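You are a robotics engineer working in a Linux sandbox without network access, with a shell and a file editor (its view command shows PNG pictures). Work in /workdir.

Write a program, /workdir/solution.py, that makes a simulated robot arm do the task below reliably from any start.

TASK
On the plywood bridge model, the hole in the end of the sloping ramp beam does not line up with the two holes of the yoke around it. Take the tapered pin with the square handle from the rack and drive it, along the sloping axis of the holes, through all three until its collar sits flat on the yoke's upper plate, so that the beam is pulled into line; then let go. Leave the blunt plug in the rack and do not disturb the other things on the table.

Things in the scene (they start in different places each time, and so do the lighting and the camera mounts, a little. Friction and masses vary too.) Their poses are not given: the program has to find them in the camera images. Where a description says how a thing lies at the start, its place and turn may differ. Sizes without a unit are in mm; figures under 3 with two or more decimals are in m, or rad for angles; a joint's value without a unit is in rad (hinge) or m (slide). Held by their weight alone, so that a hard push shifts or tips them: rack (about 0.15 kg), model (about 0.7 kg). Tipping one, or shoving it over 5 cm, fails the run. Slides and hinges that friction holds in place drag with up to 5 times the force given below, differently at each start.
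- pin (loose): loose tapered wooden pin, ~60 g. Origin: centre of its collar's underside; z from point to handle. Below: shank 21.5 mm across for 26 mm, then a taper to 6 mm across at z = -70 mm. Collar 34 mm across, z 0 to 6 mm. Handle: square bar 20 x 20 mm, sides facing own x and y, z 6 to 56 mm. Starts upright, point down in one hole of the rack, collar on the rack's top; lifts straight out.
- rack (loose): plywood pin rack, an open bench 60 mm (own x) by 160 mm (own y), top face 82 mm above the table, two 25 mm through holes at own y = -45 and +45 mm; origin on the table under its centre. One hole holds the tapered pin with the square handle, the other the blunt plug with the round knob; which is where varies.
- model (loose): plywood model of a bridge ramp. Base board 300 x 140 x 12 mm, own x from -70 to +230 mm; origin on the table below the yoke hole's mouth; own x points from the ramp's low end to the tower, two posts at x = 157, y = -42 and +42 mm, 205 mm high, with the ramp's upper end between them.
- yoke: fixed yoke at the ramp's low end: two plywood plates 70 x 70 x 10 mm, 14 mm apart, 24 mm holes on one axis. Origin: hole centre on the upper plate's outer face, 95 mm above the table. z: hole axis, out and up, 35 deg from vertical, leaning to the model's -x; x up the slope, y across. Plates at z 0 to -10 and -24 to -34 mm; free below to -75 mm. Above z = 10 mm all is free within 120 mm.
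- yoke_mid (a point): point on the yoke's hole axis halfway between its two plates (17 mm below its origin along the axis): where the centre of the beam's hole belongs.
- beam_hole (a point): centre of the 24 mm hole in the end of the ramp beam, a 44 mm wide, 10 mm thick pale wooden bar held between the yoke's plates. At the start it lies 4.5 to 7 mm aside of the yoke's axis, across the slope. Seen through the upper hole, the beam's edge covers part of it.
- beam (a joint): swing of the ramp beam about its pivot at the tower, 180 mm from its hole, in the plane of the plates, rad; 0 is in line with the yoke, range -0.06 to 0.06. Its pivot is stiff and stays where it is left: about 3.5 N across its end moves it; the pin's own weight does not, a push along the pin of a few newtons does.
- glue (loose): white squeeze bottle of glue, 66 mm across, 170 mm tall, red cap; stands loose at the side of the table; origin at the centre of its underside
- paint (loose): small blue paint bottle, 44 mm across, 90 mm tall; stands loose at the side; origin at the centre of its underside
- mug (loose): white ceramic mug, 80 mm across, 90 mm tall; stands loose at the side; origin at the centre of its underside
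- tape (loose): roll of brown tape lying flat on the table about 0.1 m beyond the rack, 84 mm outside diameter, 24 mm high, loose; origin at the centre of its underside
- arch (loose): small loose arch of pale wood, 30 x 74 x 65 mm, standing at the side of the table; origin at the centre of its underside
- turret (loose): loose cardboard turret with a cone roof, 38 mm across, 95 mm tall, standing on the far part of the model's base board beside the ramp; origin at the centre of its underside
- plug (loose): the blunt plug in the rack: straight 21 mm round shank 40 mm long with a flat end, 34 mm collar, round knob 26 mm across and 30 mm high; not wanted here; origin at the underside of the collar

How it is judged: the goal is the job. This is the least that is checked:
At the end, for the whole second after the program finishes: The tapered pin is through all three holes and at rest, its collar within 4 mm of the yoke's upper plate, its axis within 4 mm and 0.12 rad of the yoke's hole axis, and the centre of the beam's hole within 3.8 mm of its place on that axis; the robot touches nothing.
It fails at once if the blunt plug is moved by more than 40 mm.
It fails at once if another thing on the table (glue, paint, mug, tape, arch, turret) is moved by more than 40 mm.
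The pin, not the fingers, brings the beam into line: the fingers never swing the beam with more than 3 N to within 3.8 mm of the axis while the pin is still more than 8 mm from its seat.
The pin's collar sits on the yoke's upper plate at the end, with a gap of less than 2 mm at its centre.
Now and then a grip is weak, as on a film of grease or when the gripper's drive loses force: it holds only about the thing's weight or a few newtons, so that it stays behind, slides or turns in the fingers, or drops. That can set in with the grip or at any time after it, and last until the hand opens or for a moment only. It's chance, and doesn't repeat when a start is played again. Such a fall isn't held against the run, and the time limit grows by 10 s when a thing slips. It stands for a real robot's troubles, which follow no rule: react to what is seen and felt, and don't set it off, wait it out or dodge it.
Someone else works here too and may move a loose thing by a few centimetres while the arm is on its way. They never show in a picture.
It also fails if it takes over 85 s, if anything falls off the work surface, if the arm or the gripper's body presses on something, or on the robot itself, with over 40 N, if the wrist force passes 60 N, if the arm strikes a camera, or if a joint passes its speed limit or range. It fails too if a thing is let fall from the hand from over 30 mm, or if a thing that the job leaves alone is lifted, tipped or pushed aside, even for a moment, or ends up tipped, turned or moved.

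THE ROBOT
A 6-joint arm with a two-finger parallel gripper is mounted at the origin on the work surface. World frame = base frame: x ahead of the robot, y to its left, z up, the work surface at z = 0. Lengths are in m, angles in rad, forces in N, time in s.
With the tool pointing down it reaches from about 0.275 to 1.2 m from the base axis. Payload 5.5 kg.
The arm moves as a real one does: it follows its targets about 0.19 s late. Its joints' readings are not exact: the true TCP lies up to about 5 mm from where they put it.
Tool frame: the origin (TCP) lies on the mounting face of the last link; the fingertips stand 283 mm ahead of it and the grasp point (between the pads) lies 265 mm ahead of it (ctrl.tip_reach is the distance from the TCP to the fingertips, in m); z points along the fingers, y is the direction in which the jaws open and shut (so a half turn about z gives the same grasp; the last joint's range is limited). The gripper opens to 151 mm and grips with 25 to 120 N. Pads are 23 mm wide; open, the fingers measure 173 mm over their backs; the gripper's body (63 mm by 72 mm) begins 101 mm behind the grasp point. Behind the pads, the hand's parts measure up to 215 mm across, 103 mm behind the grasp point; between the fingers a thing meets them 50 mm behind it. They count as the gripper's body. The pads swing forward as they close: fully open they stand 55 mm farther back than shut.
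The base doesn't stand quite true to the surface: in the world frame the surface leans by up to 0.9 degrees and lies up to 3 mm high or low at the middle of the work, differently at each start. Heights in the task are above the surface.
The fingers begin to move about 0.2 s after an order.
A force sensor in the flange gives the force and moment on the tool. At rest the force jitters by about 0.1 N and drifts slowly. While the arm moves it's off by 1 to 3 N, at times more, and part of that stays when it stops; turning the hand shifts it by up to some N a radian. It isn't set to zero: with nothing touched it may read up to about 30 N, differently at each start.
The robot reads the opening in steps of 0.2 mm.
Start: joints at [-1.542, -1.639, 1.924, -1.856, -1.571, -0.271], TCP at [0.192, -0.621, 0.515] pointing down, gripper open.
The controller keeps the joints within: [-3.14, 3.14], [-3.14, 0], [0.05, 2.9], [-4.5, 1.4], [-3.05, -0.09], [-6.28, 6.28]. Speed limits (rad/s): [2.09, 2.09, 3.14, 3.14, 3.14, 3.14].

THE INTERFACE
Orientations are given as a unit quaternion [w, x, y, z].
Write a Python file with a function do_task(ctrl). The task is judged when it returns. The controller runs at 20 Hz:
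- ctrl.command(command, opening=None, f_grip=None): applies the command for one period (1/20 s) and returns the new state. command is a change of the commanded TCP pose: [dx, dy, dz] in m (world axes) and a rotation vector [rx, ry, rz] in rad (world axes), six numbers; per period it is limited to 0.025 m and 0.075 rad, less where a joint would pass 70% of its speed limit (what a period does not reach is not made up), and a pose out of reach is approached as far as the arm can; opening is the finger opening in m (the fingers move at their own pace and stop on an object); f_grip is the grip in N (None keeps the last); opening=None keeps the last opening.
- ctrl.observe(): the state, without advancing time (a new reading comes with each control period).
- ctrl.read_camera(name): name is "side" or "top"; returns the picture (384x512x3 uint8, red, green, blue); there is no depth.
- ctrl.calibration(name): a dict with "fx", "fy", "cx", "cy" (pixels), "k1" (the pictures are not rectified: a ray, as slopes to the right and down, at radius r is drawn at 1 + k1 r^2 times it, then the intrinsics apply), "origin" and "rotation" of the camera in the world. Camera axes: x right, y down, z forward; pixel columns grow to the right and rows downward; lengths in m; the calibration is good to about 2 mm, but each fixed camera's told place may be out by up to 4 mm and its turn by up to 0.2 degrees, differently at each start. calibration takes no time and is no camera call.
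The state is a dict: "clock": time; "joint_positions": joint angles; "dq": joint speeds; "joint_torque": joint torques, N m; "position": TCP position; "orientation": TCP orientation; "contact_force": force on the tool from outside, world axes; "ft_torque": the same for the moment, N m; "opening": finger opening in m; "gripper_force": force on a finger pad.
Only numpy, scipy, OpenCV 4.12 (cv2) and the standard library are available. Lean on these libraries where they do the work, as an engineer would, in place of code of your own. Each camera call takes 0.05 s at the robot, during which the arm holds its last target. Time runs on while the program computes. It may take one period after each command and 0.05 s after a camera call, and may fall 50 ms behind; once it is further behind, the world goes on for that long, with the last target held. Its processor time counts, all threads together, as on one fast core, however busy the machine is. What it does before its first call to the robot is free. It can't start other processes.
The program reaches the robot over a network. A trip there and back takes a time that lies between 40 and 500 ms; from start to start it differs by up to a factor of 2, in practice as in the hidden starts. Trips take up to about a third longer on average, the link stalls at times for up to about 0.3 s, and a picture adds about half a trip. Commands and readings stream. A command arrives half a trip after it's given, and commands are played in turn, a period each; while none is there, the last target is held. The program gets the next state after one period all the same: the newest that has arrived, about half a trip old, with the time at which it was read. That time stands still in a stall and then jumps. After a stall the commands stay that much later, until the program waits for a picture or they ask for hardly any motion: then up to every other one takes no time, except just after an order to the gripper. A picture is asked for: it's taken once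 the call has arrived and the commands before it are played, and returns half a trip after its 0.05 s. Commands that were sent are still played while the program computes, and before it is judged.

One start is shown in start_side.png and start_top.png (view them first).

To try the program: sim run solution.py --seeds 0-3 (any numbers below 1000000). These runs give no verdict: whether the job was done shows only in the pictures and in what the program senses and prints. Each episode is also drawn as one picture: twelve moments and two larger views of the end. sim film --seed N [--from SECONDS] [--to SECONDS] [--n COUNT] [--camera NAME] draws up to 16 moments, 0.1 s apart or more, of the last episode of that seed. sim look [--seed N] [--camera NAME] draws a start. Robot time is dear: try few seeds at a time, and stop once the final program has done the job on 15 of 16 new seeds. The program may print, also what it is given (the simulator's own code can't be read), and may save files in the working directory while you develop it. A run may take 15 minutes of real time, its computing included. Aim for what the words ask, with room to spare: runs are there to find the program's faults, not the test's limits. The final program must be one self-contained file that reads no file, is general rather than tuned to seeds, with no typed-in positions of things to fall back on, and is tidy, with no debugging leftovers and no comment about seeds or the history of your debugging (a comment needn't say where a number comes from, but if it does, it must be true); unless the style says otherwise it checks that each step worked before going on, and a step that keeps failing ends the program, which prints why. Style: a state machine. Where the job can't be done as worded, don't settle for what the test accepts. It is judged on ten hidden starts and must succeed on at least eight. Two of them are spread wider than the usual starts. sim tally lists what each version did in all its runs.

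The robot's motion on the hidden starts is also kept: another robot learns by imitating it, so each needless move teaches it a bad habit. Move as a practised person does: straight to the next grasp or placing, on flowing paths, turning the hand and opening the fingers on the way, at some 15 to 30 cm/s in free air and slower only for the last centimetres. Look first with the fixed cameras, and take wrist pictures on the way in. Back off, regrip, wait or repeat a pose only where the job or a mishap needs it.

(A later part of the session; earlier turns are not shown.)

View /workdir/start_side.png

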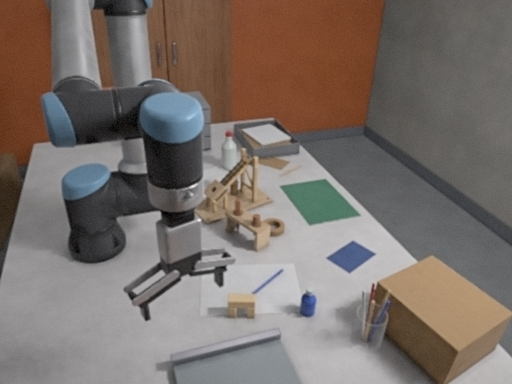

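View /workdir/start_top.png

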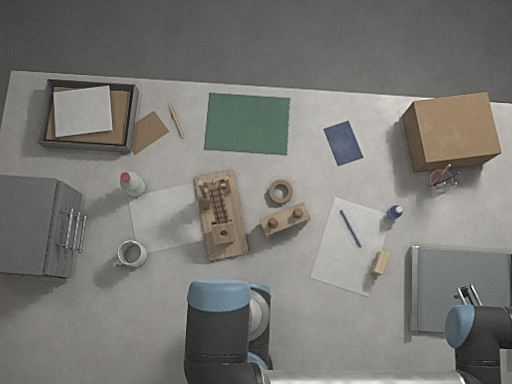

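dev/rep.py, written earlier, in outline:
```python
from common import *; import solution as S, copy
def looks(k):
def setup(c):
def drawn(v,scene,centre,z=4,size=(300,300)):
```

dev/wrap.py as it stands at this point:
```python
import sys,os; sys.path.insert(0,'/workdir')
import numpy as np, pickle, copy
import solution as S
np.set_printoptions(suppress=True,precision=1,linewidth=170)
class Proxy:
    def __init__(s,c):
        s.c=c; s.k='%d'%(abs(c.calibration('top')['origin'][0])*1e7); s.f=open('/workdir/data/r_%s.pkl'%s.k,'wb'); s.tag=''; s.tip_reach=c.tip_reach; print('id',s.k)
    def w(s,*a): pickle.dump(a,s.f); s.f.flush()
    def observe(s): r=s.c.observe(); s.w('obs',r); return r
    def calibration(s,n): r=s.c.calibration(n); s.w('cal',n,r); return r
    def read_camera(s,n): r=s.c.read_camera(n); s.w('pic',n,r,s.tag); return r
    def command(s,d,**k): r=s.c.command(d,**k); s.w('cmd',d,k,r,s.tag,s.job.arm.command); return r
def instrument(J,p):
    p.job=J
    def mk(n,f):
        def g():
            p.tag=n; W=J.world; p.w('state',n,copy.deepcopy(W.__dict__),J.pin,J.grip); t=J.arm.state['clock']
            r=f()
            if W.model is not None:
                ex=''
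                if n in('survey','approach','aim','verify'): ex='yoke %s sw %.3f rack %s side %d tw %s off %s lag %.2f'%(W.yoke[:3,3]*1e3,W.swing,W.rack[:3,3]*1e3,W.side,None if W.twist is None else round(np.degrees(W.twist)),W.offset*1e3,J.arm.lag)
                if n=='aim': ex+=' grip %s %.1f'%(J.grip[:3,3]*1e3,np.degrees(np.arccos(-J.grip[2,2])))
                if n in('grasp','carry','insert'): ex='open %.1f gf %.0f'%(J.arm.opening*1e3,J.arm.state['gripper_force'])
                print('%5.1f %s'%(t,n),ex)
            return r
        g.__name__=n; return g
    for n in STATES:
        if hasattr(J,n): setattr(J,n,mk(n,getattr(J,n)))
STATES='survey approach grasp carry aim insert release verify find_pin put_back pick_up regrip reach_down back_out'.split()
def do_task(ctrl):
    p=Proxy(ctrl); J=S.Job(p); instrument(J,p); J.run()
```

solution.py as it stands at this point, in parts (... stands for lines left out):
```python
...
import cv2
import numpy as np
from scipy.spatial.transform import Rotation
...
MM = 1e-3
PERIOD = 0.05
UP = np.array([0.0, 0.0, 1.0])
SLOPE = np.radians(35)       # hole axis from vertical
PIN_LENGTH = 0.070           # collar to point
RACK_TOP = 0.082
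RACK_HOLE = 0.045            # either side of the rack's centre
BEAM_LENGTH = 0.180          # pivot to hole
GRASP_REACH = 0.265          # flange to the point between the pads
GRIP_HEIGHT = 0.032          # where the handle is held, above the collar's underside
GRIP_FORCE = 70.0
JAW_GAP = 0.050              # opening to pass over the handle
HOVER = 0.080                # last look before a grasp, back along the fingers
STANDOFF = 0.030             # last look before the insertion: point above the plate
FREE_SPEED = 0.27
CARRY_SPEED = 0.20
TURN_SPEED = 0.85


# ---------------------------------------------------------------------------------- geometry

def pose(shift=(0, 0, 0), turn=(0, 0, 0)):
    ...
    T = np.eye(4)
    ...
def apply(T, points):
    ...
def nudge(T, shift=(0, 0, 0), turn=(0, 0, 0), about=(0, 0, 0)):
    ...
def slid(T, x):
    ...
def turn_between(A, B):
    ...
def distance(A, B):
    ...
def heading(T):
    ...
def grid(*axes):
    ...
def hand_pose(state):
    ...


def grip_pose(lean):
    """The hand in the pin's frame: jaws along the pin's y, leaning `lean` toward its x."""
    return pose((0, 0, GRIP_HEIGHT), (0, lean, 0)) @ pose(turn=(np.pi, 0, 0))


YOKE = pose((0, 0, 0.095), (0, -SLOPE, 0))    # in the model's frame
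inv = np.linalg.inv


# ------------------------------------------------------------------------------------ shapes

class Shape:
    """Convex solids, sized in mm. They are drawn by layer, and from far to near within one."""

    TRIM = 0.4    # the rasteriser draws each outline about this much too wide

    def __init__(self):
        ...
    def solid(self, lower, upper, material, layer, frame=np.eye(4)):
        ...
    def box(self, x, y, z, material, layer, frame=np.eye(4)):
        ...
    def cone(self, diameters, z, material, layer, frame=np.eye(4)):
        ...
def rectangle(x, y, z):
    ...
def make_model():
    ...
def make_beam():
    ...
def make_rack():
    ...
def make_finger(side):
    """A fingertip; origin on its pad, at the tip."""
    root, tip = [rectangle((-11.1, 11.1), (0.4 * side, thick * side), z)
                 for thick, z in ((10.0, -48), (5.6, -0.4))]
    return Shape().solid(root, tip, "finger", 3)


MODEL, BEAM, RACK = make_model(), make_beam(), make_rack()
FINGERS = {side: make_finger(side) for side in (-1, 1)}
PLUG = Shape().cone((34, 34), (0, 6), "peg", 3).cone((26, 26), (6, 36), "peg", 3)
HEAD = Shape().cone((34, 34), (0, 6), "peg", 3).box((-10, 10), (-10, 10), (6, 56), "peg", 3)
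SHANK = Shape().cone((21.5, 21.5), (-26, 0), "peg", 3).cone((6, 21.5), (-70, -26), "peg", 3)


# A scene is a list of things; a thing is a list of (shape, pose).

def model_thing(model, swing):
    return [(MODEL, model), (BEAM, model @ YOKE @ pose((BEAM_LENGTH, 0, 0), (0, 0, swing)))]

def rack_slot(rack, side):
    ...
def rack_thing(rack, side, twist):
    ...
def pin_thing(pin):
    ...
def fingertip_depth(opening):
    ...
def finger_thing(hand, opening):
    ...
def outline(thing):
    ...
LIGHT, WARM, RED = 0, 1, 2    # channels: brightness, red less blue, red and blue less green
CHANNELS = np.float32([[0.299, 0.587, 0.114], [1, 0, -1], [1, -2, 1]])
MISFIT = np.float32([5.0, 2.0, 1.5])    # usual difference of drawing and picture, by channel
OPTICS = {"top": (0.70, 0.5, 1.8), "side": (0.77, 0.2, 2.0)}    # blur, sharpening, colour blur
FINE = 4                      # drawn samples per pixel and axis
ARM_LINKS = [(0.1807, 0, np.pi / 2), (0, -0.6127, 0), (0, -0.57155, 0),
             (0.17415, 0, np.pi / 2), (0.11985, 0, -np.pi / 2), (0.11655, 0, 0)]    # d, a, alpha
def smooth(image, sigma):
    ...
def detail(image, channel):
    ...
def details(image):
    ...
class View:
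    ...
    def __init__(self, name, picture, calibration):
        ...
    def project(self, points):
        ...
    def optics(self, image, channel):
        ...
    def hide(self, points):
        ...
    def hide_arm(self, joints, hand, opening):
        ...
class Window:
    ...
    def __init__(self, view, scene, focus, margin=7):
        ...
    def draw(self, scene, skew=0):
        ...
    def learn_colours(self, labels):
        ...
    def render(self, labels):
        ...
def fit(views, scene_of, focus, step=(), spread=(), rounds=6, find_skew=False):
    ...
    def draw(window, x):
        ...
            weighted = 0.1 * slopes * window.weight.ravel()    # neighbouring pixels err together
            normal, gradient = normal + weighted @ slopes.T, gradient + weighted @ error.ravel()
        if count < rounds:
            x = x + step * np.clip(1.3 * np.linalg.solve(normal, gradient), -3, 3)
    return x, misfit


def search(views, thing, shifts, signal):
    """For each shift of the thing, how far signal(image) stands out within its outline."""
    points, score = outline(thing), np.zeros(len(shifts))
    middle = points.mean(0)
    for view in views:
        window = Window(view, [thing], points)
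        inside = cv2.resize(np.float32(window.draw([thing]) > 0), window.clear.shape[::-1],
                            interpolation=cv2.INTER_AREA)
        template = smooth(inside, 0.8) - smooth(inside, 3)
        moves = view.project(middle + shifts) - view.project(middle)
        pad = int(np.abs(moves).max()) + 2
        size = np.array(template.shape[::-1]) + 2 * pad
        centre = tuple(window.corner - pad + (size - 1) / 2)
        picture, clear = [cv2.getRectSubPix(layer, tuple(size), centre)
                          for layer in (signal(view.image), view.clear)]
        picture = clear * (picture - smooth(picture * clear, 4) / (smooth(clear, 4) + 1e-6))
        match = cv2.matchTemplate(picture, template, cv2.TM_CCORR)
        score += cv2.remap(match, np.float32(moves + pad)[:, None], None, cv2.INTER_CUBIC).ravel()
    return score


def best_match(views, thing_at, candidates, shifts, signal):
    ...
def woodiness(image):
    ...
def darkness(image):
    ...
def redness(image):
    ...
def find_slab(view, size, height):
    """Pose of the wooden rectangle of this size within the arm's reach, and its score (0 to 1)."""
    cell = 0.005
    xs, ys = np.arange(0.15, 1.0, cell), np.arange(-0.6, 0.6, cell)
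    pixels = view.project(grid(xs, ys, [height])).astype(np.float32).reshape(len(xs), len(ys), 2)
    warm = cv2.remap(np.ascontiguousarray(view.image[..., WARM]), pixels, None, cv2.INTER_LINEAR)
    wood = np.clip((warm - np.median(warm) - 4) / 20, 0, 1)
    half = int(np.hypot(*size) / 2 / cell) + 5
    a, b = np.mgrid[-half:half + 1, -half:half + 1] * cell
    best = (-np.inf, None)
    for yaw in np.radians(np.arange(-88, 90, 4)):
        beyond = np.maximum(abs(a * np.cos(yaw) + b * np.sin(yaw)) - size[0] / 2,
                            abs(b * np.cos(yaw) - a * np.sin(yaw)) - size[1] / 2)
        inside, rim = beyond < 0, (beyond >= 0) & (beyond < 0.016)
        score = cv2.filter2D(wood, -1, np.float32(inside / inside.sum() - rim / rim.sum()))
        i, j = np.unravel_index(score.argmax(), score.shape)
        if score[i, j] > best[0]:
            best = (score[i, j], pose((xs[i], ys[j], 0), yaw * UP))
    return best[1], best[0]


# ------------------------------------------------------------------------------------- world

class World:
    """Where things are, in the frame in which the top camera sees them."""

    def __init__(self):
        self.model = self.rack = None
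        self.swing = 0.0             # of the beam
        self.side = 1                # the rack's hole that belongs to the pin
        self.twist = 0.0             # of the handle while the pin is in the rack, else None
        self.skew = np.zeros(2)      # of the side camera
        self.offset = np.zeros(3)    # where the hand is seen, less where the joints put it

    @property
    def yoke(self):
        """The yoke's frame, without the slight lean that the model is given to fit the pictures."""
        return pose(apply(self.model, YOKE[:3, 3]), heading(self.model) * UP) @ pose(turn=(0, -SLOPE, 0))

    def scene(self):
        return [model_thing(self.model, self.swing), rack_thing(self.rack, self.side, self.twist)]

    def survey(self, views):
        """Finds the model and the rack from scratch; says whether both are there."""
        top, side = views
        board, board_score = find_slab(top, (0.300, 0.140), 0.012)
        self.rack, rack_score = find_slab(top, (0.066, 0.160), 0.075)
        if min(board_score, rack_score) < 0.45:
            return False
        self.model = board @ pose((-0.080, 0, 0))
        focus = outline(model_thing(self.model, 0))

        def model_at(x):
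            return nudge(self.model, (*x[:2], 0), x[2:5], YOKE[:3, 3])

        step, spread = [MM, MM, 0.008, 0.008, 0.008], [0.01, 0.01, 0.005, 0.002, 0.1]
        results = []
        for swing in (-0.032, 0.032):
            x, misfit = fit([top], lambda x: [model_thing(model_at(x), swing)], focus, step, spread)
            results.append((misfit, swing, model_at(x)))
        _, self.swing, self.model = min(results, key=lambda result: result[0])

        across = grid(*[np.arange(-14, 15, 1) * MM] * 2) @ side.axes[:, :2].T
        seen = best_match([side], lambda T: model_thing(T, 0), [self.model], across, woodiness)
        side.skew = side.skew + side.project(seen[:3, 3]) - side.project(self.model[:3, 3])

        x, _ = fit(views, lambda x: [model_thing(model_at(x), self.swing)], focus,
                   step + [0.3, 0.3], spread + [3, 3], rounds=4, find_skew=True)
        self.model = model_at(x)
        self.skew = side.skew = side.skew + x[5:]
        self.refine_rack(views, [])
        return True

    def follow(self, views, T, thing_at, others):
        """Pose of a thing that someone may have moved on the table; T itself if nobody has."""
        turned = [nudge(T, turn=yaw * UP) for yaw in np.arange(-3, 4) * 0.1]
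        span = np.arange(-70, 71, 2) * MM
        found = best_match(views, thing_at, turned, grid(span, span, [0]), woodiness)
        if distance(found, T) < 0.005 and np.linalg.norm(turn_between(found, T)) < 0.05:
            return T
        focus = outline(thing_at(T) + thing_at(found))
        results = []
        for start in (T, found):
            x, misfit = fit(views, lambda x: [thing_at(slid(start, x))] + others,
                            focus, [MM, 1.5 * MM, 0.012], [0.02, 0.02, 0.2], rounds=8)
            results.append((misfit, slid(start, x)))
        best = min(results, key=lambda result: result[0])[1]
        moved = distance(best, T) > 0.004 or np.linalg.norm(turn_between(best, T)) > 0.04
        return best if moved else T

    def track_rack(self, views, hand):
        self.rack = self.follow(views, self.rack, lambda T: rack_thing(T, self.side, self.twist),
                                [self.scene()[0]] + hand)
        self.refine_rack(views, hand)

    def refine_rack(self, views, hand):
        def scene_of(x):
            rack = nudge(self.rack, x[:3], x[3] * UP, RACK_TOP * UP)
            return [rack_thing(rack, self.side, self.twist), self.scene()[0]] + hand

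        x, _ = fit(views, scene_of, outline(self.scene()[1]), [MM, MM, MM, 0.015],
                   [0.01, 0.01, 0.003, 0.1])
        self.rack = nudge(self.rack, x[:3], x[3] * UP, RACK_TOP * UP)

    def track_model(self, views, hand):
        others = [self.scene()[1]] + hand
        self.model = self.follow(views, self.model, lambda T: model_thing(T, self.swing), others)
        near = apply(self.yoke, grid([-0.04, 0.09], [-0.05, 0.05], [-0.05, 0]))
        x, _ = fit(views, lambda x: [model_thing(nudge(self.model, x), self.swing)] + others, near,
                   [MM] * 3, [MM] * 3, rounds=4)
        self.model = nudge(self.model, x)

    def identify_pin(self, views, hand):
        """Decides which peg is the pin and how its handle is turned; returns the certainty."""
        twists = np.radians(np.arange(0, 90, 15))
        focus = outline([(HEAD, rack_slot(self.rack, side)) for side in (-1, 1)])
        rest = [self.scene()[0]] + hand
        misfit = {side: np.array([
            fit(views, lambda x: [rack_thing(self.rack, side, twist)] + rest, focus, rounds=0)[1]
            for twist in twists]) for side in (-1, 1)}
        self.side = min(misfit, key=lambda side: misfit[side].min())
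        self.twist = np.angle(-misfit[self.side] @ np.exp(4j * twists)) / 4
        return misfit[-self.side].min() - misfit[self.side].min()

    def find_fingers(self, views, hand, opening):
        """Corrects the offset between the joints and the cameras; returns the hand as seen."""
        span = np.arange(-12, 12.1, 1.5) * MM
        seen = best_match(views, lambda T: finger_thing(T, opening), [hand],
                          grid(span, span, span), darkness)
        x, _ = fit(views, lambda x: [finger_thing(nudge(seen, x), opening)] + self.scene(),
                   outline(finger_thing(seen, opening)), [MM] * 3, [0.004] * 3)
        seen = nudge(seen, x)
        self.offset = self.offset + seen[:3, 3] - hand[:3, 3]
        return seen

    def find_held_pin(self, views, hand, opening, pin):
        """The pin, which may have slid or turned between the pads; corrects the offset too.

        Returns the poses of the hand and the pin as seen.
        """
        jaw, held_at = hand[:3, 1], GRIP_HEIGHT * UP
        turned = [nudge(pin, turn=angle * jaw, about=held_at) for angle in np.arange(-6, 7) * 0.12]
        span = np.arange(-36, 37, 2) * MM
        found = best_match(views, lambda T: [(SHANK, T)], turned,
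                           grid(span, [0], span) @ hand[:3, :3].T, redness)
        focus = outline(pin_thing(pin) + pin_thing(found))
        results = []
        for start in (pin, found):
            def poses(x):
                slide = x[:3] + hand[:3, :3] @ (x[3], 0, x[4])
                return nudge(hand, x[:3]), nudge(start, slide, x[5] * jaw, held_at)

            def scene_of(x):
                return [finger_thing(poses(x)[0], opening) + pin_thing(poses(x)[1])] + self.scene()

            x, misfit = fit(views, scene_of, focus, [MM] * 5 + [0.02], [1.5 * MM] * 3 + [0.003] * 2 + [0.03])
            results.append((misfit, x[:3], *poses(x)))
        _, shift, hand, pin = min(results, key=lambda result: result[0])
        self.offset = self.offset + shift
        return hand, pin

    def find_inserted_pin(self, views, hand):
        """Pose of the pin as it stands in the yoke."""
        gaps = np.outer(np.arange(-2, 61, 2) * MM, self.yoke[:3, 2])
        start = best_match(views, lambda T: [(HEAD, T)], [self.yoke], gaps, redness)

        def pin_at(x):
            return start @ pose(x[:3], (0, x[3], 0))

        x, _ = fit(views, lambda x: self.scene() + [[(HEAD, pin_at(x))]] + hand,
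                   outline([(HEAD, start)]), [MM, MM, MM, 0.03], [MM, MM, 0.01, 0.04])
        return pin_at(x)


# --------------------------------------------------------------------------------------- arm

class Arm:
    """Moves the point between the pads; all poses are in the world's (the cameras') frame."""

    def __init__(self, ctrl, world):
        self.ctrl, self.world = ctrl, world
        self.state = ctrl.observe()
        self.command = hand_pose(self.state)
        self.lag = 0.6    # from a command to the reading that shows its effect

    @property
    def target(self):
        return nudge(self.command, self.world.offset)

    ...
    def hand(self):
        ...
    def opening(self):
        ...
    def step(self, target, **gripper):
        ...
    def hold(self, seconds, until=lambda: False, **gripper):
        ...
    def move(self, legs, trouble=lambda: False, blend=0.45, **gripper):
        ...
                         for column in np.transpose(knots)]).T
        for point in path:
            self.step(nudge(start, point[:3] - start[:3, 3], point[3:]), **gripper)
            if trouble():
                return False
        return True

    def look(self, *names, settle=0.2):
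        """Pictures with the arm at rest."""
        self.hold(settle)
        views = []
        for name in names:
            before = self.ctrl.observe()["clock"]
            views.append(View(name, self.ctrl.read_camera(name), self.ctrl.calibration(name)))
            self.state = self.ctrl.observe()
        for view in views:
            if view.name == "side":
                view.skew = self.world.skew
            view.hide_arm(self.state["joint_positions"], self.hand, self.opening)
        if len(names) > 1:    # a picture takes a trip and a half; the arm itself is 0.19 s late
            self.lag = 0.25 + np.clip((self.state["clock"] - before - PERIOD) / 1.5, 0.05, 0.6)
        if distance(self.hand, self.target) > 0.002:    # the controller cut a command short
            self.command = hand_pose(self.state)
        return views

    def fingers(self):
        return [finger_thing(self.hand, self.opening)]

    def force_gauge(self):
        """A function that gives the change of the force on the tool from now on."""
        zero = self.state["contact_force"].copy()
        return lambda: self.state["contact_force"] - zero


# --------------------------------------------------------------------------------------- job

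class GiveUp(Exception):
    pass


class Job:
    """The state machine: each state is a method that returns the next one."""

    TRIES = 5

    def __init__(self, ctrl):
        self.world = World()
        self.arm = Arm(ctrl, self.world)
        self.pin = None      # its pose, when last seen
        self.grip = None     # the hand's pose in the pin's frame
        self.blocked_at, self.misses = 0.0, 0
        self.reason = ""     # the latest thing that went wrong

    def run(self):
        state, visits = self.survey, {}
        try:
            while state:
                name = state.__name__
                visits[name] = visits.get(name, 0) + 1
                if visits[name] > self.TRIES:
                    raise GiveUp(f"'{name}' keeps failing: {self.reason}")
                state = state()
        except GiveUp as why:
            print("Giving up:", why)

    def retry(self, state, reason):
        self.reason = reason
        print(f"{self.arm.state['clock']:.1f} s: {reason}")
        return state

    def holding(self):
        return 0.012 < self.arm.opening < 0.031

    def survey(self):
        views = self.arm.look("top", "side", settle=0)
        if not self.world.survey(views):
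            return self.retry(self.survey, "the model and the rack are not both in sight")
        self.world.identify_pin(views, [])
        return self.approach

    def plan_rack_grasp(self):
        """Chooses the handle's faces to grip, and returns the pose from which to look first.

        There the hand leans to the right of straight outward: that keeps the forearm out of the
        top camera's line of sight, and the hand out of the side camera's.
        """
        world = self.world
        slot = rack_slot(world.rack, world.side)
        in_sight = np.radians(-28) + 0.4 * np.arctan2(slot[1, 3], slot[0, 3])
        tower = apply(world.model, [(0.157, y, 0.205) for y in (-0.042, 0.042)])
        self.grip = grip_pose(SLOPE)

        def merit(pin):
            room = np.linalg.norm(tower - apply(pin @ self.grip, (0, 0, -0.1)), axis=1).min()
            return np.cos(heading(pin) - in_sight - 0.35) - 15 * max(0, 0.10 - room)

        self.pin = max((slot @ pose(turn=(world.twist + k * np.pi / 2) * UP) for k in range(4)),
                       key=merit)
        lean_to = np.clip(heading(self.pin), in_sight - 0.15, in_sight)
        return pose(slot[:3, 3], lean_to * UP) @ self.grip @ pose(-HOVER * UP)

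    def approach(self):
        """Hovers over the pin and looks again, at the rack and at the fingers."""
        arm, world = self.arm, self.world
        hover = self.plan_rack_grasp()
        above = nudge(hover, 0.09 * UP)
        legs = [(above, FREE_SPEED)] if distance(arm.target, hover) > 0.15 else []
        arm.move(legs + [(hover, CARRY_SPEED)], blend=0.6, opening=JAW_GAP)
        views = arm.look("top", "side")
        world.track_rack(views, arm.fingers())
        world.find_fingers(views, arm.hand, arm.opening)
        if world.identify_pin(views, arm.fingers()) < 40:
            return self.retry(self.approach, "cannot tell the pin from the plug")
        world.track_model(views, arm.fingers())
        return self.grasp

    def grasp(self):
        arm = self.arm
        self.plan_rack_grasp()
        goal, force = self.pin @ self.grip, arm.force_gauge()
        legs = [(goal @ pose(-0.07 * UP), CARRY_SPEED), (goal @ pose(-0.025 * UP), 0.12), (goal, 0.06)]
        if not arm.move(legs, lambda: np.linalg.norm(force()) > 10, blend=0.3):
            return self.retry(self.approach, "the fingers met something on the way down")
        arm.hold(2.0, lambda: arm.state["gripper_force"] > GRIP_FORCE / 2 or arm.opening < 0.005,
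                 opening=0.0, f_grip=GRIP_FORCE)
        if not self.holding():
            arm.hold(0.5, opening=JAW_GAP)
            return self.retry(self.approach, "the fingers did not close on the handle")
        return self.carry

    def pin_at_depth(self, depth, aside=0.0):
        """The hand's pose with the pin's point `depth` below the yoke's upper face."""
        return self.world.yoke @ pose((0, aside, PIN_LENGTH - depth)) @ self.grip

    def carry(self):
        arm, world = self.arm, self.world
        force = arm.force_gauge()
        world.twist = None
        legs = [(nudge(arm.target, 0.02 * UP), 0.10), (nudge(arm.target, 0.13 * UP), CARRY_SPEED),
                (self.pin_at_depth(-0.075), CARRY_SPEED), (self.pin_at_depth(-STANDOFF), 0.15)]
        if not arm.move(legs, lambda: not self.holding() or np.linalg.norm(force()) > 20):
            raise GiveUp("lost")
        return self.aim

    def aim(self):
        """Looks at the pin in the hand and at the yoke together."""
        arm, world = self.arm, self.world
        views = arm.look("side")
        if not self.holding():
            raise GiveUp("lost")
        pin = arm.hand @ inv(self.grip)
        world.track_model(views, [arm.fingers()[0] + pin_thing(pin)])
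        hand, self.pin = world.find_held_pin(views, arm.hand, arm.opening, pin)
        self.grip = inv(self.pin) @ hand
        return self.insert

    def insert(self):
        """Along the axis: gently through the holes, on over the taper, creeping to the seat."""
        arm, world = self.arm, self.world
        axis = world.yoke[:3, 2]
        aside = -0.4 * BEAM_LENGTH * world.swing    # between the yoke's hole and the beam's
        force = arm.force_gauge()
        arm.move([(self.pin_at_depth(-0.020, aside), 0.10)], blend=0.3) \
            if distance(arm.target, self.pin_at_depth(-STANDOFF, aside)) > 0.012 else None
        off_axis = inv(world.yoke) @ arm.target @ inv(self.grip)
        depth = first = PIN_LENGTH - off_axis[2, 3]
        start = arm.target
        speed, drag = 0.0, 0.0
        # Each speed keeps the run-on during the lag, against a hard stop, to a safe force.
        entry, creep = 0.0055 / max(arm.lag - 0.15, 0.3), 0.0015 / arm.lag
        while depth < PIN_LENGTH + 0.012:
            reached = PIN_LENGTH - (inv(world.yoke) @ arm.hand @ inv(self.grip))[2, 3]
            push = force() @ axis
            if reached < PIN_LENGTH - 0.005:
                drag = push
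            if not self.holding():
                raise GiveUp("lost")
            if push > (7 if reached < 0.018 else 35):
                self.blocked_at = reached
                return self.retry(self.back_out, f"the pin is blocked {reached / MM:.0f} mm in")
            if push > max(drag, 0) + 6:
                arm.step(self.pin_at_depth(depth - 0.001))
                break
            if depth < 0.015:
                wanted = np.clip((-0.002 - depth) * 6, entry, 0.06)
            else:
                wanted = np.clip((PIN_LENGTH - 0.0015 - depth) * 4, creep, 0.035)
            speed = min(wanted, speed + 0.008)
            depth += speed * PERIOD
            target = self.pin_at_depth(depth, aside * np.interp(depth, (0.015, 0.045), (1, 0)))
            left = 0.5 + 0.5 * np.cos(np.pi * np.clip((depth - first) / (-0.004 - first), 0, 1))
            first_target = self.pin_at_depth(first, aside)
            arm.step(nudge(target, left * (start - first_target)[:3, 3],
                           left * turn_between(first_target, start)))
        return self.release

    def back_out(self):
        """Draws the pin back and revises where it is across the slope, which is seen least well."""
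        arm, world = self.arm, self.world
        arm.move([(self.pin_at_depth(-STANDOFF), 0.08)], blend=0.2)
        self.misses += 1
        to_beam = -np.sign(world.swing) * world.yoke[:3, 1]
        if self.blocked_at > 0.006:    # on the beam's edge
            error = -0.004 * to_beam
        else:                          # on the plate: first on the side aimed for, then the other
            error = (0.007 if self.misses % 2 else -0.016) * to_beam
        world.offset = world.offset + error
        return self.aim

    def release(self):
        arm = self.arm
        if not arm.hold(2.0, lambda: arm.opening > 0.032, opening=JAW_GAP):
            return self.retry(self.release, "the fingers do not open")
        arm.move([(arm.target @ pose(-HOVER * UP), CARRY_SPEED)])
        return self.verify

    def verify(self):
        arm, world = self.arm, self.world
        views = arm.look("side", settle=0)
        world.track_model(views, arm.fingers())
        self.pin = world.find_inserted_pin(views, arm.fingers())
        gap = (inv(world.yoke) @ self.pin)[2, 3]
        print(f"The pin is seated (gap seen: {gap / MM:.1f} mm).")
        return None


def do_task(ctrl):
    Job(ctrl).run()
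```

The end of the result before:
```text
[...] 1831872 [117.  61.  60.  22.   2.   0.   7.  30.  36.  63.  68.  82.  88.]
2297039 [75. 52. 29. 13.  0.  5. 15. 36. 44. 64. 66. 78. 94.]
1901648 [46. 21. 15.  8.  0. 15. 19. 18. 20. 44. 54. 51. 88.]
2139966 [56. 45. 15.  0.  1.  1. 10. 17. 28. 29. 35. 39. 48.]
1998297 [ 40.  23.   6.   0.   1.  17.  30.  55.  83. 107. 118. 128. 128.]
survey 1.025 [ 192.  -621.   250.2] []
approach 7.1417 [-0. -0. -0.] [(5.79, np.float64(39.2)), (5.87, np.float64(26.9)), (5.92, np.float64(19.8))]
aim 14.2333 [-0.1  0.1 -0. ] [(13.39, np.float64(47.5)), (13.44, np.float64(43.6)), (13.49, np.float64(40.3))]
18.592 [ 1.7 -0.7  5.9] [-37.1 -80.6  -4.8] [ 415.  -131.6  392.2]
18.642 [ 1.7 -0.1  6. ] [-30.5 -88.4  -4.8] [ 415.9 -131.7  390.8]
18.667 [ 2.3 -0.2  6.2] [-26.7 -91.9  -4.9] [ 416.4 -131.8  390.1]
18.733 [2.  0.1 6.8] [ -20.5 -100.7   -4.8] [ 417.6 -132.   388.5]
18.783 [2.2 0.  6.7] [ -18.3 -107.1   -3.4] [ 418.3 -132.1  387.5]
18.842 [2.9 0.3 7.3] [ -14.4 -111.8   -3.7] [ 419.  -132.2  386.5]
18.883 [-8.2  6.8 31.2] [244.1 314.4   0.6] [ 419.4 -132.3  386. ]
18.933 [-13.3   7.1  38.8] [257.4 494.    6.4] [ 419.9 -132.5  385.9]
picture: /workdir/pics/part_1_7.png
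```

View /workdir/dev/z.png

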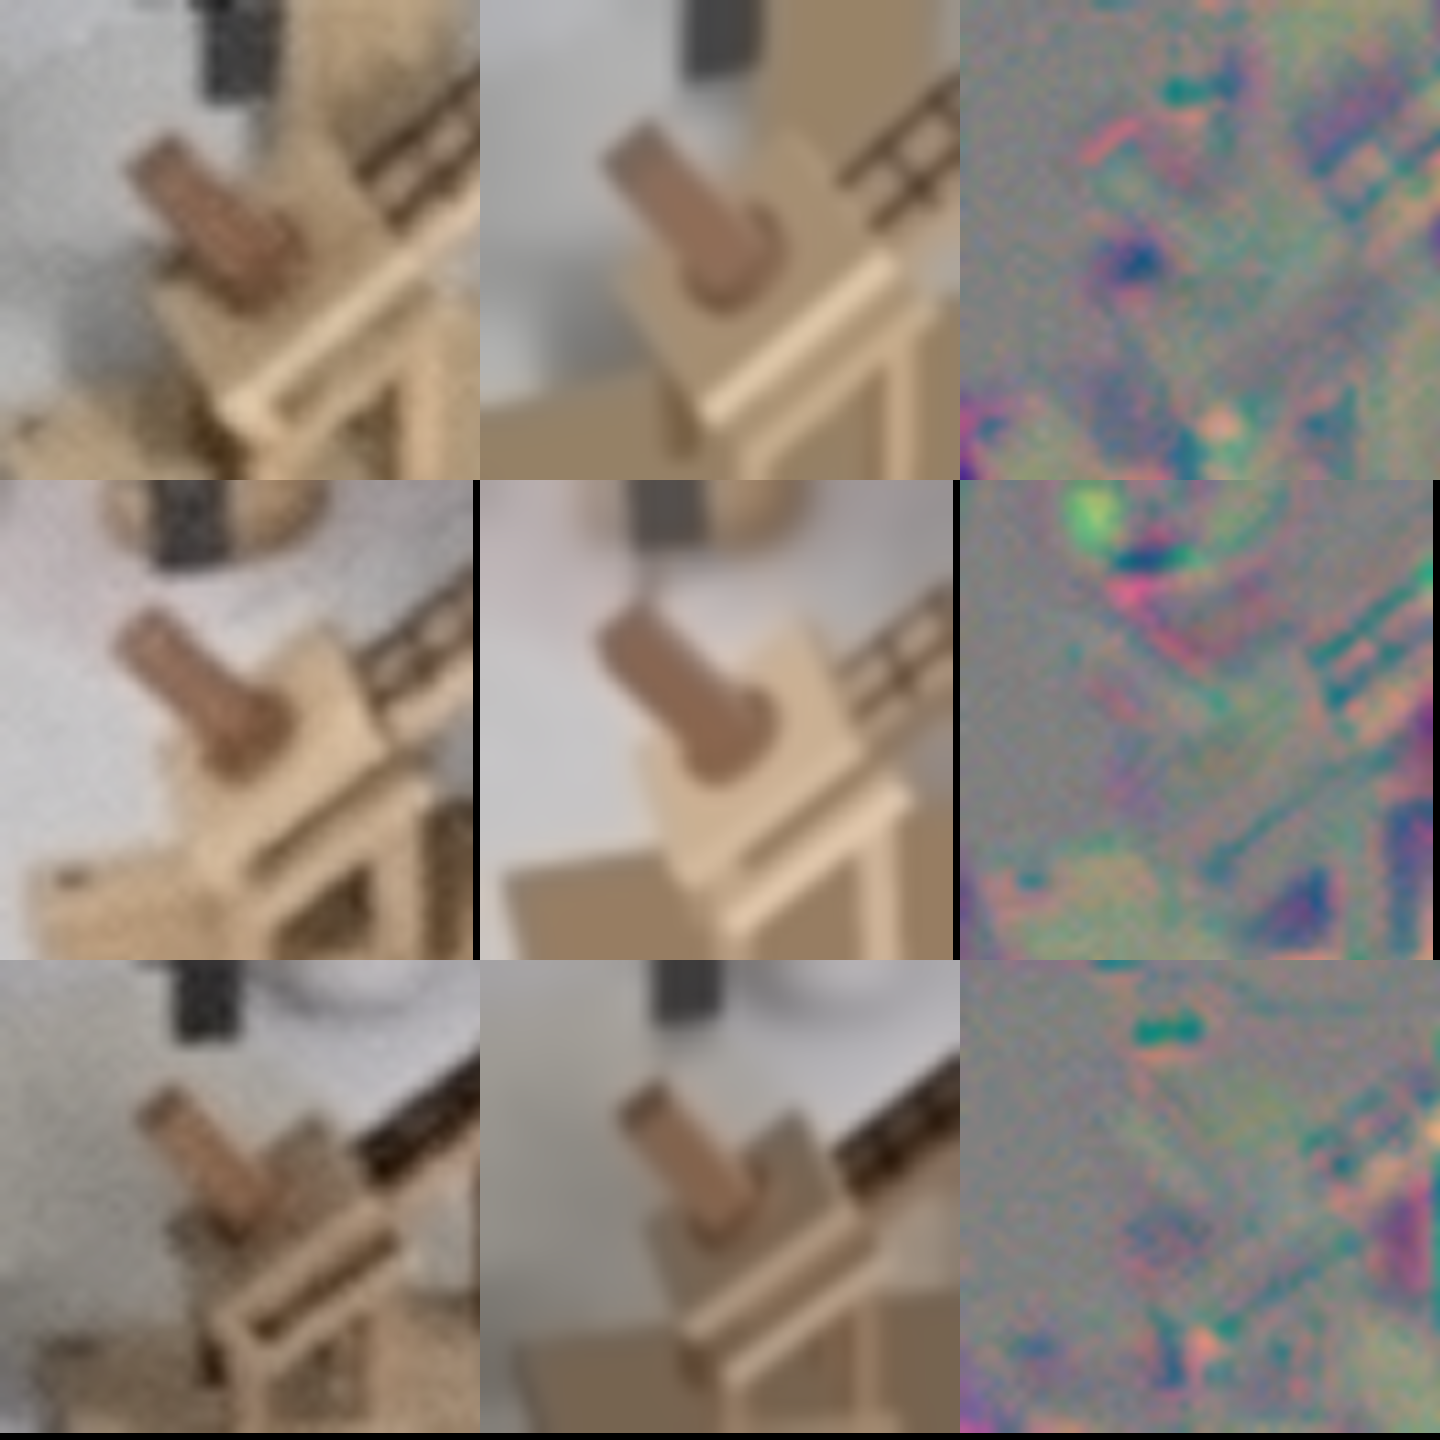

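```bash
cd /workdir; python3 - <<'E'
s=open('solution.py').read()
def rep(a,b,n=1):
    global s
    assert s.count(a)>=1,a
    s=s.replace(a,b)
def between(a,b,new):
    global s
    i=s.index(a); j=s.index(b,i); s=s[:i]+new+s[j:]
rep('''SHANK = Shape().cone((21.5, 21.5), (-26, 0), "peg", 3).cone((6, 21.5), (-70, -26), "peg", 3)
''','''SHANK = make_shank(70)
''')
rep('''MODEL, BEAM, RACK =''','''def make_shank(length):
    """The pin's shank, as far as `length` mm below the collar."""
    shape = Shape().cone((21.5, 21.5), (-min(length, 26), 0), "peg", 3)
    if length > 26:
        shape.cone((np.interp(length, (26, 70), (21.5, 6)), 21.5), (-length, -26), "peg", 3)
    return shape


MODEL, BEAM, RACK =''')
rep('''def search(views''','''def misfit_of(views, scene, focus):
    return fit(views, lambda x: scene, focus, rounds=0)[1]


def search(views''')
rep('''            fit(views, lambda x: [rack_thing(self.rack, side, twist)] + rest, focus, rounds=0)[1]
''','''            misfit_of(views, [rack_thing(self.rack, side, twist)] + rest, focus)
''')
rep('''        self.offset = np.zeros(3)    # where''','''        self.backdrop = None         # the top picture before the pin was taken
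        self.offset = np.zeros(3)    # where''')
rep('''        self.model = board @ pose((-0.080, 0, 0))
''','''        self.model = board @ pose((-0.080, 0, 0))
        self.backdrop = top.image
''')
rep('''        self.refine_rack(views, hand)

''','''        self.refine_rack(views, hand)

''')
between("    def find_inserted_pin","# ------------------------------------------------------------------------------------"+"--- arm",'''    def pin_in_rack(self, views, hand):
        """Whether the pin stands in its hole in the rack."""
        focus = outline([(HEAD, rack_slot(self.rack, self.side))])
        misfits = [misfit_of(views, [rack_thing(self.rack, self.side, twist), self.scene()[0]] + hand,
                             focus) for twist in (None, 0, 0.5, 1.0)]
        return misfits[0] - min(misfits[1:]) > PRESENT

    def pin_in_yoke(self, views, hand):
        """Pose of the pin if it stands in the yoke, else None. Part of the way in, it may sag."""
        def scene_of(gap, sag):
            pin = self.yoke @ pose(turn=sag) @ pose(gap * UP)
            shank = [(shanks[round(gap / MM / 4)], pin)] if gap > 0.004 else []
            return self.scene() + [[(HEAD, pin)] + shank] + hand

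        def misfit(gap, sag):
            return misfit_of(views, scene_of(gap, (0, sag, 0)), focus)

        focus = apply(self.yoke, grid([-0.035, 0.017], [-0.017, 0.017], [0, 0.1]))
        shanks = {k: make_shank(4 * k) for k in range(1, 16)}
        trials = [(gap, 0.0) for gap in np.arange(-2, 9) * MM]
        trials += [(gap, -sag * gap) for gap in np.arange(12, 53, 4) * MM for sag in (0, 3, 6)]
        best, gap, sag = min((misfit(*trial), *trial) for trial in trials)
        if misfit_of(views, self.scene() + hand, focus) - best < PRESENT:
            return None
        x, _ = fit(views, lambda x: scene_of(gap, (x[0], sag + x[1], 0)), focus,
                   [0.015] * 2, [0.05] * 2) if gap > 0.008 else ((0, 0), None)
        return self.yoke @ pose(turn=(x[0], sag + x[1], 0)) @ pose(gap * UP)

    def pin_lying(self, views, hand):
        """Pose of the pin if it is seen lying somewhere, else None; its x axis points up."""
        top, side = views
        before = redness(self.backdrop)
        middle = (self.model[:3, 3] + self.rack[:3, 3]) / 2 + 0.017 * UP
        span = np.arange(-0.36, 0.36, 0.003)
        shifts = grid(span, 1.3 * span, [0])
        shifts = shifts[np.linalg.norm(shifts + middle, axis=1) > 0.2]
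        lying = [pose(middle, yaw * UP) @ pose(turn=(0, -np.pi / 2, 0))
                 for yaw in np.arange(24) * np.pi / 12]
        scores = np.array([search([top], pin_thing(T), shifts,
                                  lambda image: np.maximum(redness(image) - before, 0))
                           for T in lying])
        results = []
        for _ in range(3):
            which, shift = np.unravel_index(scores.argmax(), scores.shape)
            found = nudge(lying[which], shifts[shift])
            scores[:, np.linalg.norm(shifts - shifts[shift], axis=1) < 0.05] = 0
            sight = top.origin - found[:3, 3]
            rise = np.outer(np.arange(0, 100, 2) * MM, sight / sight[2])
            raised = best_match([side], pin_thing, [found], rise, redness)
            focus = outline(pin_thing(found) + pin_thing(raised))
            empty = misfit_of(views, self.scene() + hand, focus)
            for start in [found] + [raised] * int(distance(found, raised) > 0.005):
                for half_turn, pitch in ((0, -0.15), (0, 0.15), (np.pi, 0)):
                    def pin_at(x):
                        pin = nudge(start, x[:3], (half_turn + x[3]) * UP, -0.007 * UP)
                        return pin @ pose(turn=(0, pitch + x[4], 0))

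                    x, misfit = fit(views, lambda x: self.scene() + [pin_thing(pin_at(x))] + hand,
                                    focus, [MM, MM, MM, 0.02, 0.02], [0.01, 0.01, 0.006, 0.2, 0.2])
                    results.append((empty - misfit, pin_at(x)))
            gain, pin = max(results, key=lambda result: result[0])
            if gain > 3 * PRESENT:
                break
        return pin if gain > PRESENT else None


''')
rep('''FINE = 4 ''','''PRESENT = 60                  # drop in misfit that shows a thing to be really there
FINE = 4 ''')
between("    def look(self","    def fingers",'''    def look(self, *names, settle=True):
        """Pictures with the arm at rest."""
        if settle:    # the arm has the length of a trip to cover what the readings show to be left
            left = np.interp(self.trip, (0.05, 0.35), (0.0005, 0.005))
            self.hold(1.5, lambda: distance(self.hand, self.target) < left)
        views, asked = [], []
        for name in names:
            asked.append(self.state["clock"])
            views.append(View(name, self.ctrl.read_camera(name), self.ctrl.calibration(name)))
            self.state = self.ctrl.observe()
        if len(names) > 1:    # a picture takes a period and a trip and a half
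            self.trips.append(np.clip((self.state["clock"] - asked[-1] - PERIOD) / 1.5, 0.04, 0.7))
        for view in views:
            if view.name == "side":
                view.skew = self.world.skew
            view.hide_arm(self.state["joint_positions"], self.hand, self.opening)
        if settle and distance(self.hand, self.target) > 0.003:    # the controller cut a move short
            self.command = hand_pose(self.state)
        return views

''')
rep("        self.lag = 0.6    # from a command to the reading that shows its effect\n","        self.trips = []    # measured times there and back over the network\n")
rep('''    @property
    def target(self):''','''    @property
    def trip(self):
        return np.mean(self.trips)

    def safe_speed(self, run_on):
        """The speed at which the arm goes no farther than run_on before a contact can stop it."""
        return run_on / (self.trip + 0.25)

    @property
    def target(self):''')
between("class GiveUp","def do_task",'''class Job:
    """The state machine: each state is a method that returns the next one, or None at the end."""

    TRIES = 6

    def __init__(self, ctrl):
        self.world = World()
        self.arm = Arm(ctrl, self.world)
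        self.pin = None           # its pose, when last seen
        self.grip = None          # the hand's pose in the pin's frame
        self.blocked_at = None    # depth at which the last insertion was stopped
        self.misses = 0           # insertions stopped with the present grip
        self.felt_seat = False
        self.reason = ""          # the latest thing that went wrong

    def run(self):
        state, visits = self.survey, {}
        while state:
            name = state.__name__
            visits[name] = visits.get(name, 0) + 1
            if visits[name] > self.TRIES:
                print(f"Giving up in '{name}': {self.reason}.")
                return
            state = state()

    def mishap(self, reason, state):
        self.reason = reason
        print(f"{self.arm.state['clock']:.1f} s: {reason}")
        return state

    def holding(self):
        return 0.012 < self.arm.opening < 0.031

    def close_on_handle(self):
        arm = self.arm
        firm = arm.hold(1.6, lambda: arm.state["gripper_force"] > GRIP_FORCE / 3 or arm.opening < 0.01,
                        opening=0.0, f_grip=GRIP_FORCE)
        self.blocked_at, self.misses = None, 0
        return firm and self.holding()

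    def open_fingers(self):
        return self.arm.hold(2.0, lambda: self.arm.opening > 0.034, opening=JAW_GAP)

    def descend(self, goal, via=0.07, speed=0.06):
        """Brings the open fingers down around the handle; False if they meet something."""
        force = self.arm.force_gauge()
        legs = [(goal @ pose(-via * UP), CARRY_SPEED), (goal @ pose(-0.025 * UP), 0.12), (goal, speed)]
        return self.arm.move(legs, lambda: np.linalg.norm(force()) > 10, blend=0.3)

    def pin_at_depth(self, depth, aside=0.0):
        """The hand's pose with the pin's point `depth` below the yoke's upper face."""
        return self.world.yoke @ pose((0, aside, PIN_LENGTH - depth)) @ self.grip

    def depth_of(self, hand):
        return PIN_LENGTH - (inv(self.world.yoke) @ hand @ inv(self.grip))[2, 3]

    def plan_rack_grasp(self):
        """Chooses the handle's faces to grip, and returns the pose from which to look first.

        There the hand leans to the right of straight outward: that keeps the forearm out of the
        top camera's line of sight, and the hand out of the side camera's.
        """
        world = self.world
        slot = rack_slot(world.rack, world.side)
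        in_sight = np.radians(-28) + 0.4 * np.arctan2(slot[1, 3], slot[0, 3])
        tower = apply(world.model, [(0.157, y, 0.205) for y in (-0.042, 0.042)])
        self.grip = grip_pose(SLOPE)

        def merit(pin):
            room = np.linalg.norm(tower - apply(pin @ self.grip, (0, 0, -0.1)), axis=1).min()
            return np.cos(heading(pin) - in_sight - 0.35) - 15 * max(0, 0.10 - room)

        twist = world.twist or 0.0
        self.pin = max((slot @ pose(turn=(twist + k * np.pi / 2) * UP) for k in range(4)), key=merit)
        lean_to = np.clip(heading(self.pin), in_sight - 0.15, in_sight)
        return pose(slot[:3, 3], lean_to * UP) @ self.grip @ pose(-HOVER * UP)

    def travel(self, goal, opening):
        """Takes the empty hand to a pose, over the top of everything if that is far away."""
        arm, legs = self.arm, []
        if np.linalg.norm((goal - arm.target)[:2, 3]) > 0.10:
            here, there = [nudge(T, max(0, OVERHEAD - T[2, 3]) * UP) for T in (arm.target, goal)]
            legs = [(here, FREE_SPEED)] * int(arm.target[2, 3] < 0.24) + [(there, FREE_SPEED)]
        arm.move(legs + [(goal, CARRY_SPEED)], blend=0.6, opening=opening)

    # The usual course: survey, approach, grasp, carry, aim, insert, release, verify.

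    def survey(self):
        views = self.arm.look("top", "side", settle=False)
        if not self.world.survey(views):
            return self.mishap("the model and the rack are not both in sight", self.survey)
        self.world.identify_pin(views, [])
        return self.approach

    def approach(self):
        """Hovers by the pin and looks again, at the rack and at the fingers."""
        arm, world = self.arm, self.world
        self.travel(self.plan_rack_grasp(), JAW_GAP)
        views = arm.look("top", "side")
        world.track_rack(views, arm.fingers())
        world.find_fingers(views, arm.hand, arm.opening)
        if world.twist is None and not world.pin_in_rack(views, arm.fingers()):
            return self.mishap("the pin is not in the rack", self.find_pin)
        if world.identify_pin(views, arm.fingers()) < PRESENT:
            return self.mishap("cannot tell the pin from the plug", self.find_pin)
        world.track_model(views, arm.fingers())
        return self.grasp

    def grasp(self):
        self.plan_rack_grasp()
        if not self.descend(self.pin @ self.grip):
            return self.mishap("the fingers met something on the way to the handle", self.approach)
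        self.world.twist = None
        if not self.close_on_handle():
            self.open_fingers()
            return self.mishap("no firm grip on the handle", self.approach)
        return self.carry

    def carry(self):
        arm = self.arm
        start, force = arm.target, arm.force_gauge()
        upright = (start @ inv(self.grip))[2, 2] > 0.9
        if upright:
            legs = [(nudge(start, 0.02 * UP), 0.10), (nudge(start, 0.13 * UP), CARRY_SPEED)]
        else:    # picked up from where it fell: turned to the yoke above everything
            above = self.pin_at_depth(-0.19)
            legs = [(nudge(start, 0.02 * UP), 0.10),
                    (nudge(start, (above[2, 3] - start[2, 3]) * UP), CARRY_SPEED), (above, CARRY_SPEED)]
        legs += [(self.pin_at_depth(-0.075), CARRY_SPEED), (self.pin_at_depth(-STANDOFF), 0.15)]
        if arm.move(legs, lambda: not self.holding() or np.linalg.norm(force()) > 25):
            return self.aim
        if self.holding():
            return self.mishap("the pin caught on something", self.carry)
        by_rack = upright and np.linalg.norm((arm.hand - start)[:2, 3]) < 0.02
        return self.mishap("the pin slipped out", self.approach if by_rack else self.find_pin)

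    def aim(self):
        """Looks at the pin in the hand and at the yoke together."""
        arm, world = self.arm, self.world
        side, = views = arm.look("side")
        if not self.holding():
            return self.mishap("the pin slipped out", self.find_pin)
        yoke, expected = world.yoke, arm.hand @ inv(self.grip)
        world.track_model(views, [arm.fingers()[0] + pin_thing(expected)])
        hand, self.pin = world.find_held_pin(views, arm.hand, arm.opening, expected)
        self.grip = inv(self.pin) @ hand
        turned = np.linalg.norm(turn_between(expected, self.pin)) > 0.09
        if lean_of(self.grip) < np.radians(20) or self.misses > 2:
            return self.mishap("the pin sits badly in the fingers", self.put_back)
        if turned or distance(yoke, world.yoke) > 0.012:
            self.blocked_at = None
            arm.move([(self.pin_at_depth(-STANDOFF), 0.10)])
            return self.mishap("the pin turned in the fingers" if turned else "the model was moved",
                               self.aim)
        if self.blocked_at is not None and distance(yoke, world.yoke) < 0.004:
            # Nothing in the picture explains the miss, so it lies along the line of sight.
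            sight = self.pin[:3, 3] - side.origin
            to_beam = -np.sign(world.swing) * sight / (sight @ yoke[:3, 1])
            on_beam = self.blocked_at > 0.006
            world.offset = world.offset + to_beam * (-0.004 if on_beam else
                                                     0.006 if self.misses == 1 else -0.014)
        return self.insert

    def insert(self):
        """Along the axis: gently through the holes, on over the taper, slowing to the seat."""
        arm, world = self.arm, self.world
        aside = -0.4 * BEAM_LENGTH * world.swing    # between the yoke's hole and the beam's

        def on_axis(depth):
            return self.pin_at_depth(depth, aside * np.interp(depth, (0.015, 0.045), (1, 0)))

        # What the hand is off the axis at first is taken out over the first stretch.
        depth = first = self.depth_of(arm.target)
        stretch = max(-0.004 - first, 0.006)
        off = (arm.target - on_axis(first))[:3, 3], turn_between(on_axis(first), arm.target)
        force, speed, drag = arm.force_gauge(), 0.0, 0.0
        self.felt_seat = False
        while depth < PIN_LENGTH + 0.012 and not self.felt_seat:
            if depth < 0.015:
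                wanted = np.clip((-0.002 - depth) * 6, arm.safe_speed(0.006), 0.06)
            else:
                wanted = np.clip((PIN_LENGTH - 0.0015 - depth) * 1.4, arm.safe_speed(0.0017), 0.04)
            speed = min(wanted, speed + 0.008)
            depth += speed * PERIOD
            left = 0.5 + 0.5 * np.cos(np.pi * min((depth - first) / stretch, 1))
            arm.step(nudge(on_axis(depth), left * off[0], left * off[1]))

            reached, push = self.depth_of(arm.hand), force() @ world.yoke[:3, 2]
            if not self.holding():
                return self.mishap("the pin slipped out", self.find_pin)
            if reached > PIN_LENGTH - 0.008:
                self.felt_seat = push > drag + 6
            elif push > (7 if reached < 0.018 else 35):
                self.blocked_at = reached
                return self.mishap(f"the pin is stopped {reached / MM:.0f} mm in", self.back_out)
            else:
                drag = max(push, 0.0)
        arm.step(on_axis(depth - 0.001))    # takes the load off before the fingers open
        return self.release

    def release(self):
        if not self.open_fingers():
            return self.mishap("the fingers do not open", self.release)
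        self.arm.move([(self.arm.target @ pose(-HOVER * UP), CARRY_SPEED)])
        return self.verify

    def verify(self):
        arm, world = self.arm, self.world
        views = arm.look("side", settle=False)
        world.track_model(views, arm.fingers())
        self.pin = world.pin_in_yoke(views, arm.fingers())
        if self.pin is None:
            return self.mishap("the pin is not seen in the yoke", self.find_pin)
        gap = (inv(world.yoke) @ self.pin)[2, 3]
        if gap > (0.0035 if self.felt_seat else 0.0015):    # the picture is good to a mm or two
            return self.mishap(f"the collar stands {gap / MM:.0f} mm off the plate", self.regrip)
        print(f"The pin is seated (gap seen: {gap / MM:.0f} mm).")
        return None

    # Recovery.

    def back_out(self):
        self.misses += 1
        self.arm.step(self.pin_at_depth(self.blocked_at - 0.001))
        self.arm.move([(self.pin_at_depth(-STANDOFF), 0.08)], blend=0.2)
        return self.aim

    def put_back(self):
        """Stands the pin in the rack again, to take it afresh."""
        arm, world = self.arm, self.world
        slot = pose(rack_slot(world.rack, world.side)[:3, 3], heading(world.model) * UP)

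        def over_slot(height):
            return slot @ pose(height * UP) @ self.grip

        start = arm.target
        legs = [(nudge(start, max(0, over_slot(0.13)[2, 3] - start[2, 3]) * UP), CARRY_SPEED),
                (over_slot(0.13), CARRY_SPEED), (over_slot(PIN_LENGTH + 0.015), 0.12)]
        if not arm.move(legs, lambda: not self.holding()):
            return self.mishap("the pin slipped out", self.find_pin)
        views = arm.look("side")
        if not self.holding():
            return self.mishap("the pin slipped out", self.find_pin)
        expected = arm.hand @ inv(self.grip)
        world.track_rack(views, [arm.fingers()[0] + pin_thing(expected)])
        hand, pin = world.find_held_pin(views, arm.hand, arm.opening, expected)
        self.grip = inv(pin) @ hand
        slot[:3, 3] = rack_slot(world.rack, world.side)[:3, 3]
        force = arm.force_gauge()
        legs = [(over_slot(PIN_LENGTH + 0.004), 0.04), (over_slot(PIN_LENGTH - 0.008), arm.safe_speed(0.006)),
                (over_slot(0.006), 0.06)]
        if not arm.move(legs, lambda: force()[2] > 6, blend=0.3):
            return self.mishap("the pin does not enter the rack", self.put_back)
        self.open_fingers()
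        arm.move([(arm.target @ pose(-0.05 * UP), CARRY_SPEED)], blend=0.3)
        return self.approach

    def find_pin(self):
        """Takes the arm out of both cameras' way and looks for the pin everywhere."""
        arm, world = self.arm, self.world
        world.twist = None
        if arm.opening < 0.031 and arm.target[2, 3] < 0.2:
            self.open_fingers()
        right = min(world.model[1, 3], world.rack[1, 3]) - 0.18
        reach = max(world.model[0, 3], world.rack[0, 3]) + 0.05
        self.travel(pose((reach, right, OVERHEAD), -0.7 * UP) @ grip_pose(0.4), JAW_GAP)
        views = arm.look("top", "side")
        world.track_rack(views, [])
        world.track_model(views, [])
        if world.identify_pin(views, []) > PRESENT and world.pin_in_rack(views, []):
            return self.approach
        world.twist = None
        self.pin = world.pin_in_yoke(views, [])
        if self.pin is not None:
            return self.regrip
        self.pin = world.pin_lying(views, [])
        if self.pin is not None:
            return self.pick_up
        return self.mishap("the pin is nowhere to be seen", self.find_pin)

    def regrip(self):
        """Takes hold of the pin where it stands in the yoke."""
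        self.grip = grip_pose(SLOPE)
        goal = self.pin @ self.grip
        self.travel(goal @ pose(-HOVER * UP), JAW_GAP)
        if not self.descend(goal):
            return self.mishap("the fingers met something on the way to the handle", self.find_pin)
        if not self.close_on_handle():
            return self.mishap("no firm grip on the handle", self.find_pin)
        return self.insert

    def pick_up(self):
        """Takes the lying pin by its handle, the hand leaning a little toward the handle's end."""
        arm, pin = self.arm, self.pin
        along = np.arctan2(pin[1, 2], pin[0, 2])
        handle = apply(pin, GRIP_HEIGHT * UP)
        handle[2] = max(handle[2], pin[2, 3] + 0.008)    # keeps the fingertips off the ground
        goal = pose(handle, (along + np.pi) * UP) @ pose(turn=(0, -0.35, 0)) @ pose(turn=(np.pi, 0, 0))
        if goal[:3, 0] @ arm.target[:3, 0] < 0:
            goal = goal @ pose(turn=np.pi * UP)
        self.grip = inv(pin) @ goal
        self.travel(goal @ pose(-HOVER * UP), 0.042)
        force = arm.force_gauge()
        legs = [(goal @ pose(-0.02 * UP), 0.12), (goal, arm.safe_speed(0.005))]
        if not arm.move(legs, lambda: np.linalg.norm(force()) > 8, blend=0.3):
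            arm.step(nudge(arm.hand, 0.003 * UP))
            self.grip = inv(pin) @ arm.target
        if not self.close_on_handle():
            return self.mishap("no firm grip on the fallen pin", self.find_pin)
        return self.carry


''')
rep('''YOKE = pose(''','''def lean_of(grip):
    return np.arctan2(-grip[0, 2], -grip[2, 2])


YOKE = pose(''')
rep("FREE_SPEED = 0.27","OVERHEAD = 0.27              # height at which the hand clears the tower\nFREE_SPEED = 0.27")
open('solution.py','w').write(s)
s=open('dev/wrap.py').read()
s=s.replace("lag %.2f","trip %.2f").replace("J.arm.lag","J.arm.trip").replace("copy.deepcopy(W.__dict__)","{k:v for k,v in W.__dict__.items() if k!='backdrop'}")
open('dev/wrap.py','w').write(s)
E
cd dev; cat > t3.py <<'E'
from rep import *; import time
K=[1702299,1831872,2297039,1901648,2139966,1998297]
S.PRESENT=-1e9
for k in K:
    C=looks(k); c=C[-1]; W,V,hand,op=setup(c); f=[S.finger_thing(hand,op)]; W.track_model(V,f); t=time.time(); P=W.pin_in_yoke(V,f); t=time.time()-t
    focus = S.apply(W.yoke, S.grid([-0.035, 0.017], [-0.017, 0.017], [0, 0.1]))
    g=S.misfit_of(V,W.scene()+f,focus)-S.misfit_of(V,W.scene()+[[(S.HEAD,P)]]+f,focus)
    def rk(W,V,f):
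        focus = S.outline([(S.HEAD, S.rack_slot(W.rack, W.side))])
        m=[S.misfit_of(V, [S.rack_thing(W.rack, W.side, twist), W.scene()[0]] + f,focus) for twist in (None, 0, 0.5, 1.0)]; return round(m[0]-min(m[1:]))
    a=rk(W,V,f); W2,V2,h2,o2=setup(dict(C[1],W=C[2]['W'])); f2=[S.finger_thing(h2,o2)]
    P2=W2.pin_in_yoke(V2,f2); z=(np.linalg.inv(W2.yoke)@P2)[2,3]
    g2=S.misfit_of(V2,W2.scene()+f2,focus)-S.misfit_of(V2,W2.scene()+[[(S.HEAD,P2)]+[(S.make_shank(z*1e3),P2)]*int(z>.004)]+f2,focus)
    print(k,(np.linalg.inv(W.yoke)@P)[:3,3]*1e3,round(t,2),'yoke gain',round(g),'empty',round(g2),'rack empty',a,'full',rk(W2,V2,f2),'id',round(W2.identify_pin(V2,f2)))
E
OMP_NUM_THREADS=1 python3 t3.py
```

```text
1702299 [ 0.  0. -1.] 0.5 yoke gain 441 empty -293 rack empty -127 full 1050 id 425
1831872 [0. 0. 1.] 0.47 yoke gain 330 empty -410 rack empty -240 full 1068 id 470
2297039 [ 0.  0. -0.] 0.42 yoke gain 247 empty -244 rack empty -112 full 877 id 311
1901648 [-0.  0. -0.] 0.38 yoke gain 181 empty 42 rack empty -168 full 1837 id 430
2139966 [ 0.  0. -1.] 0.41 yoke gain 364 empty -89 rack empty -203 full 1332 id 510
1998297 [ 0. -0. -1.] 0.54 yoke gain 643 empty -287 rack empty -75 full 1162 id 508
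```

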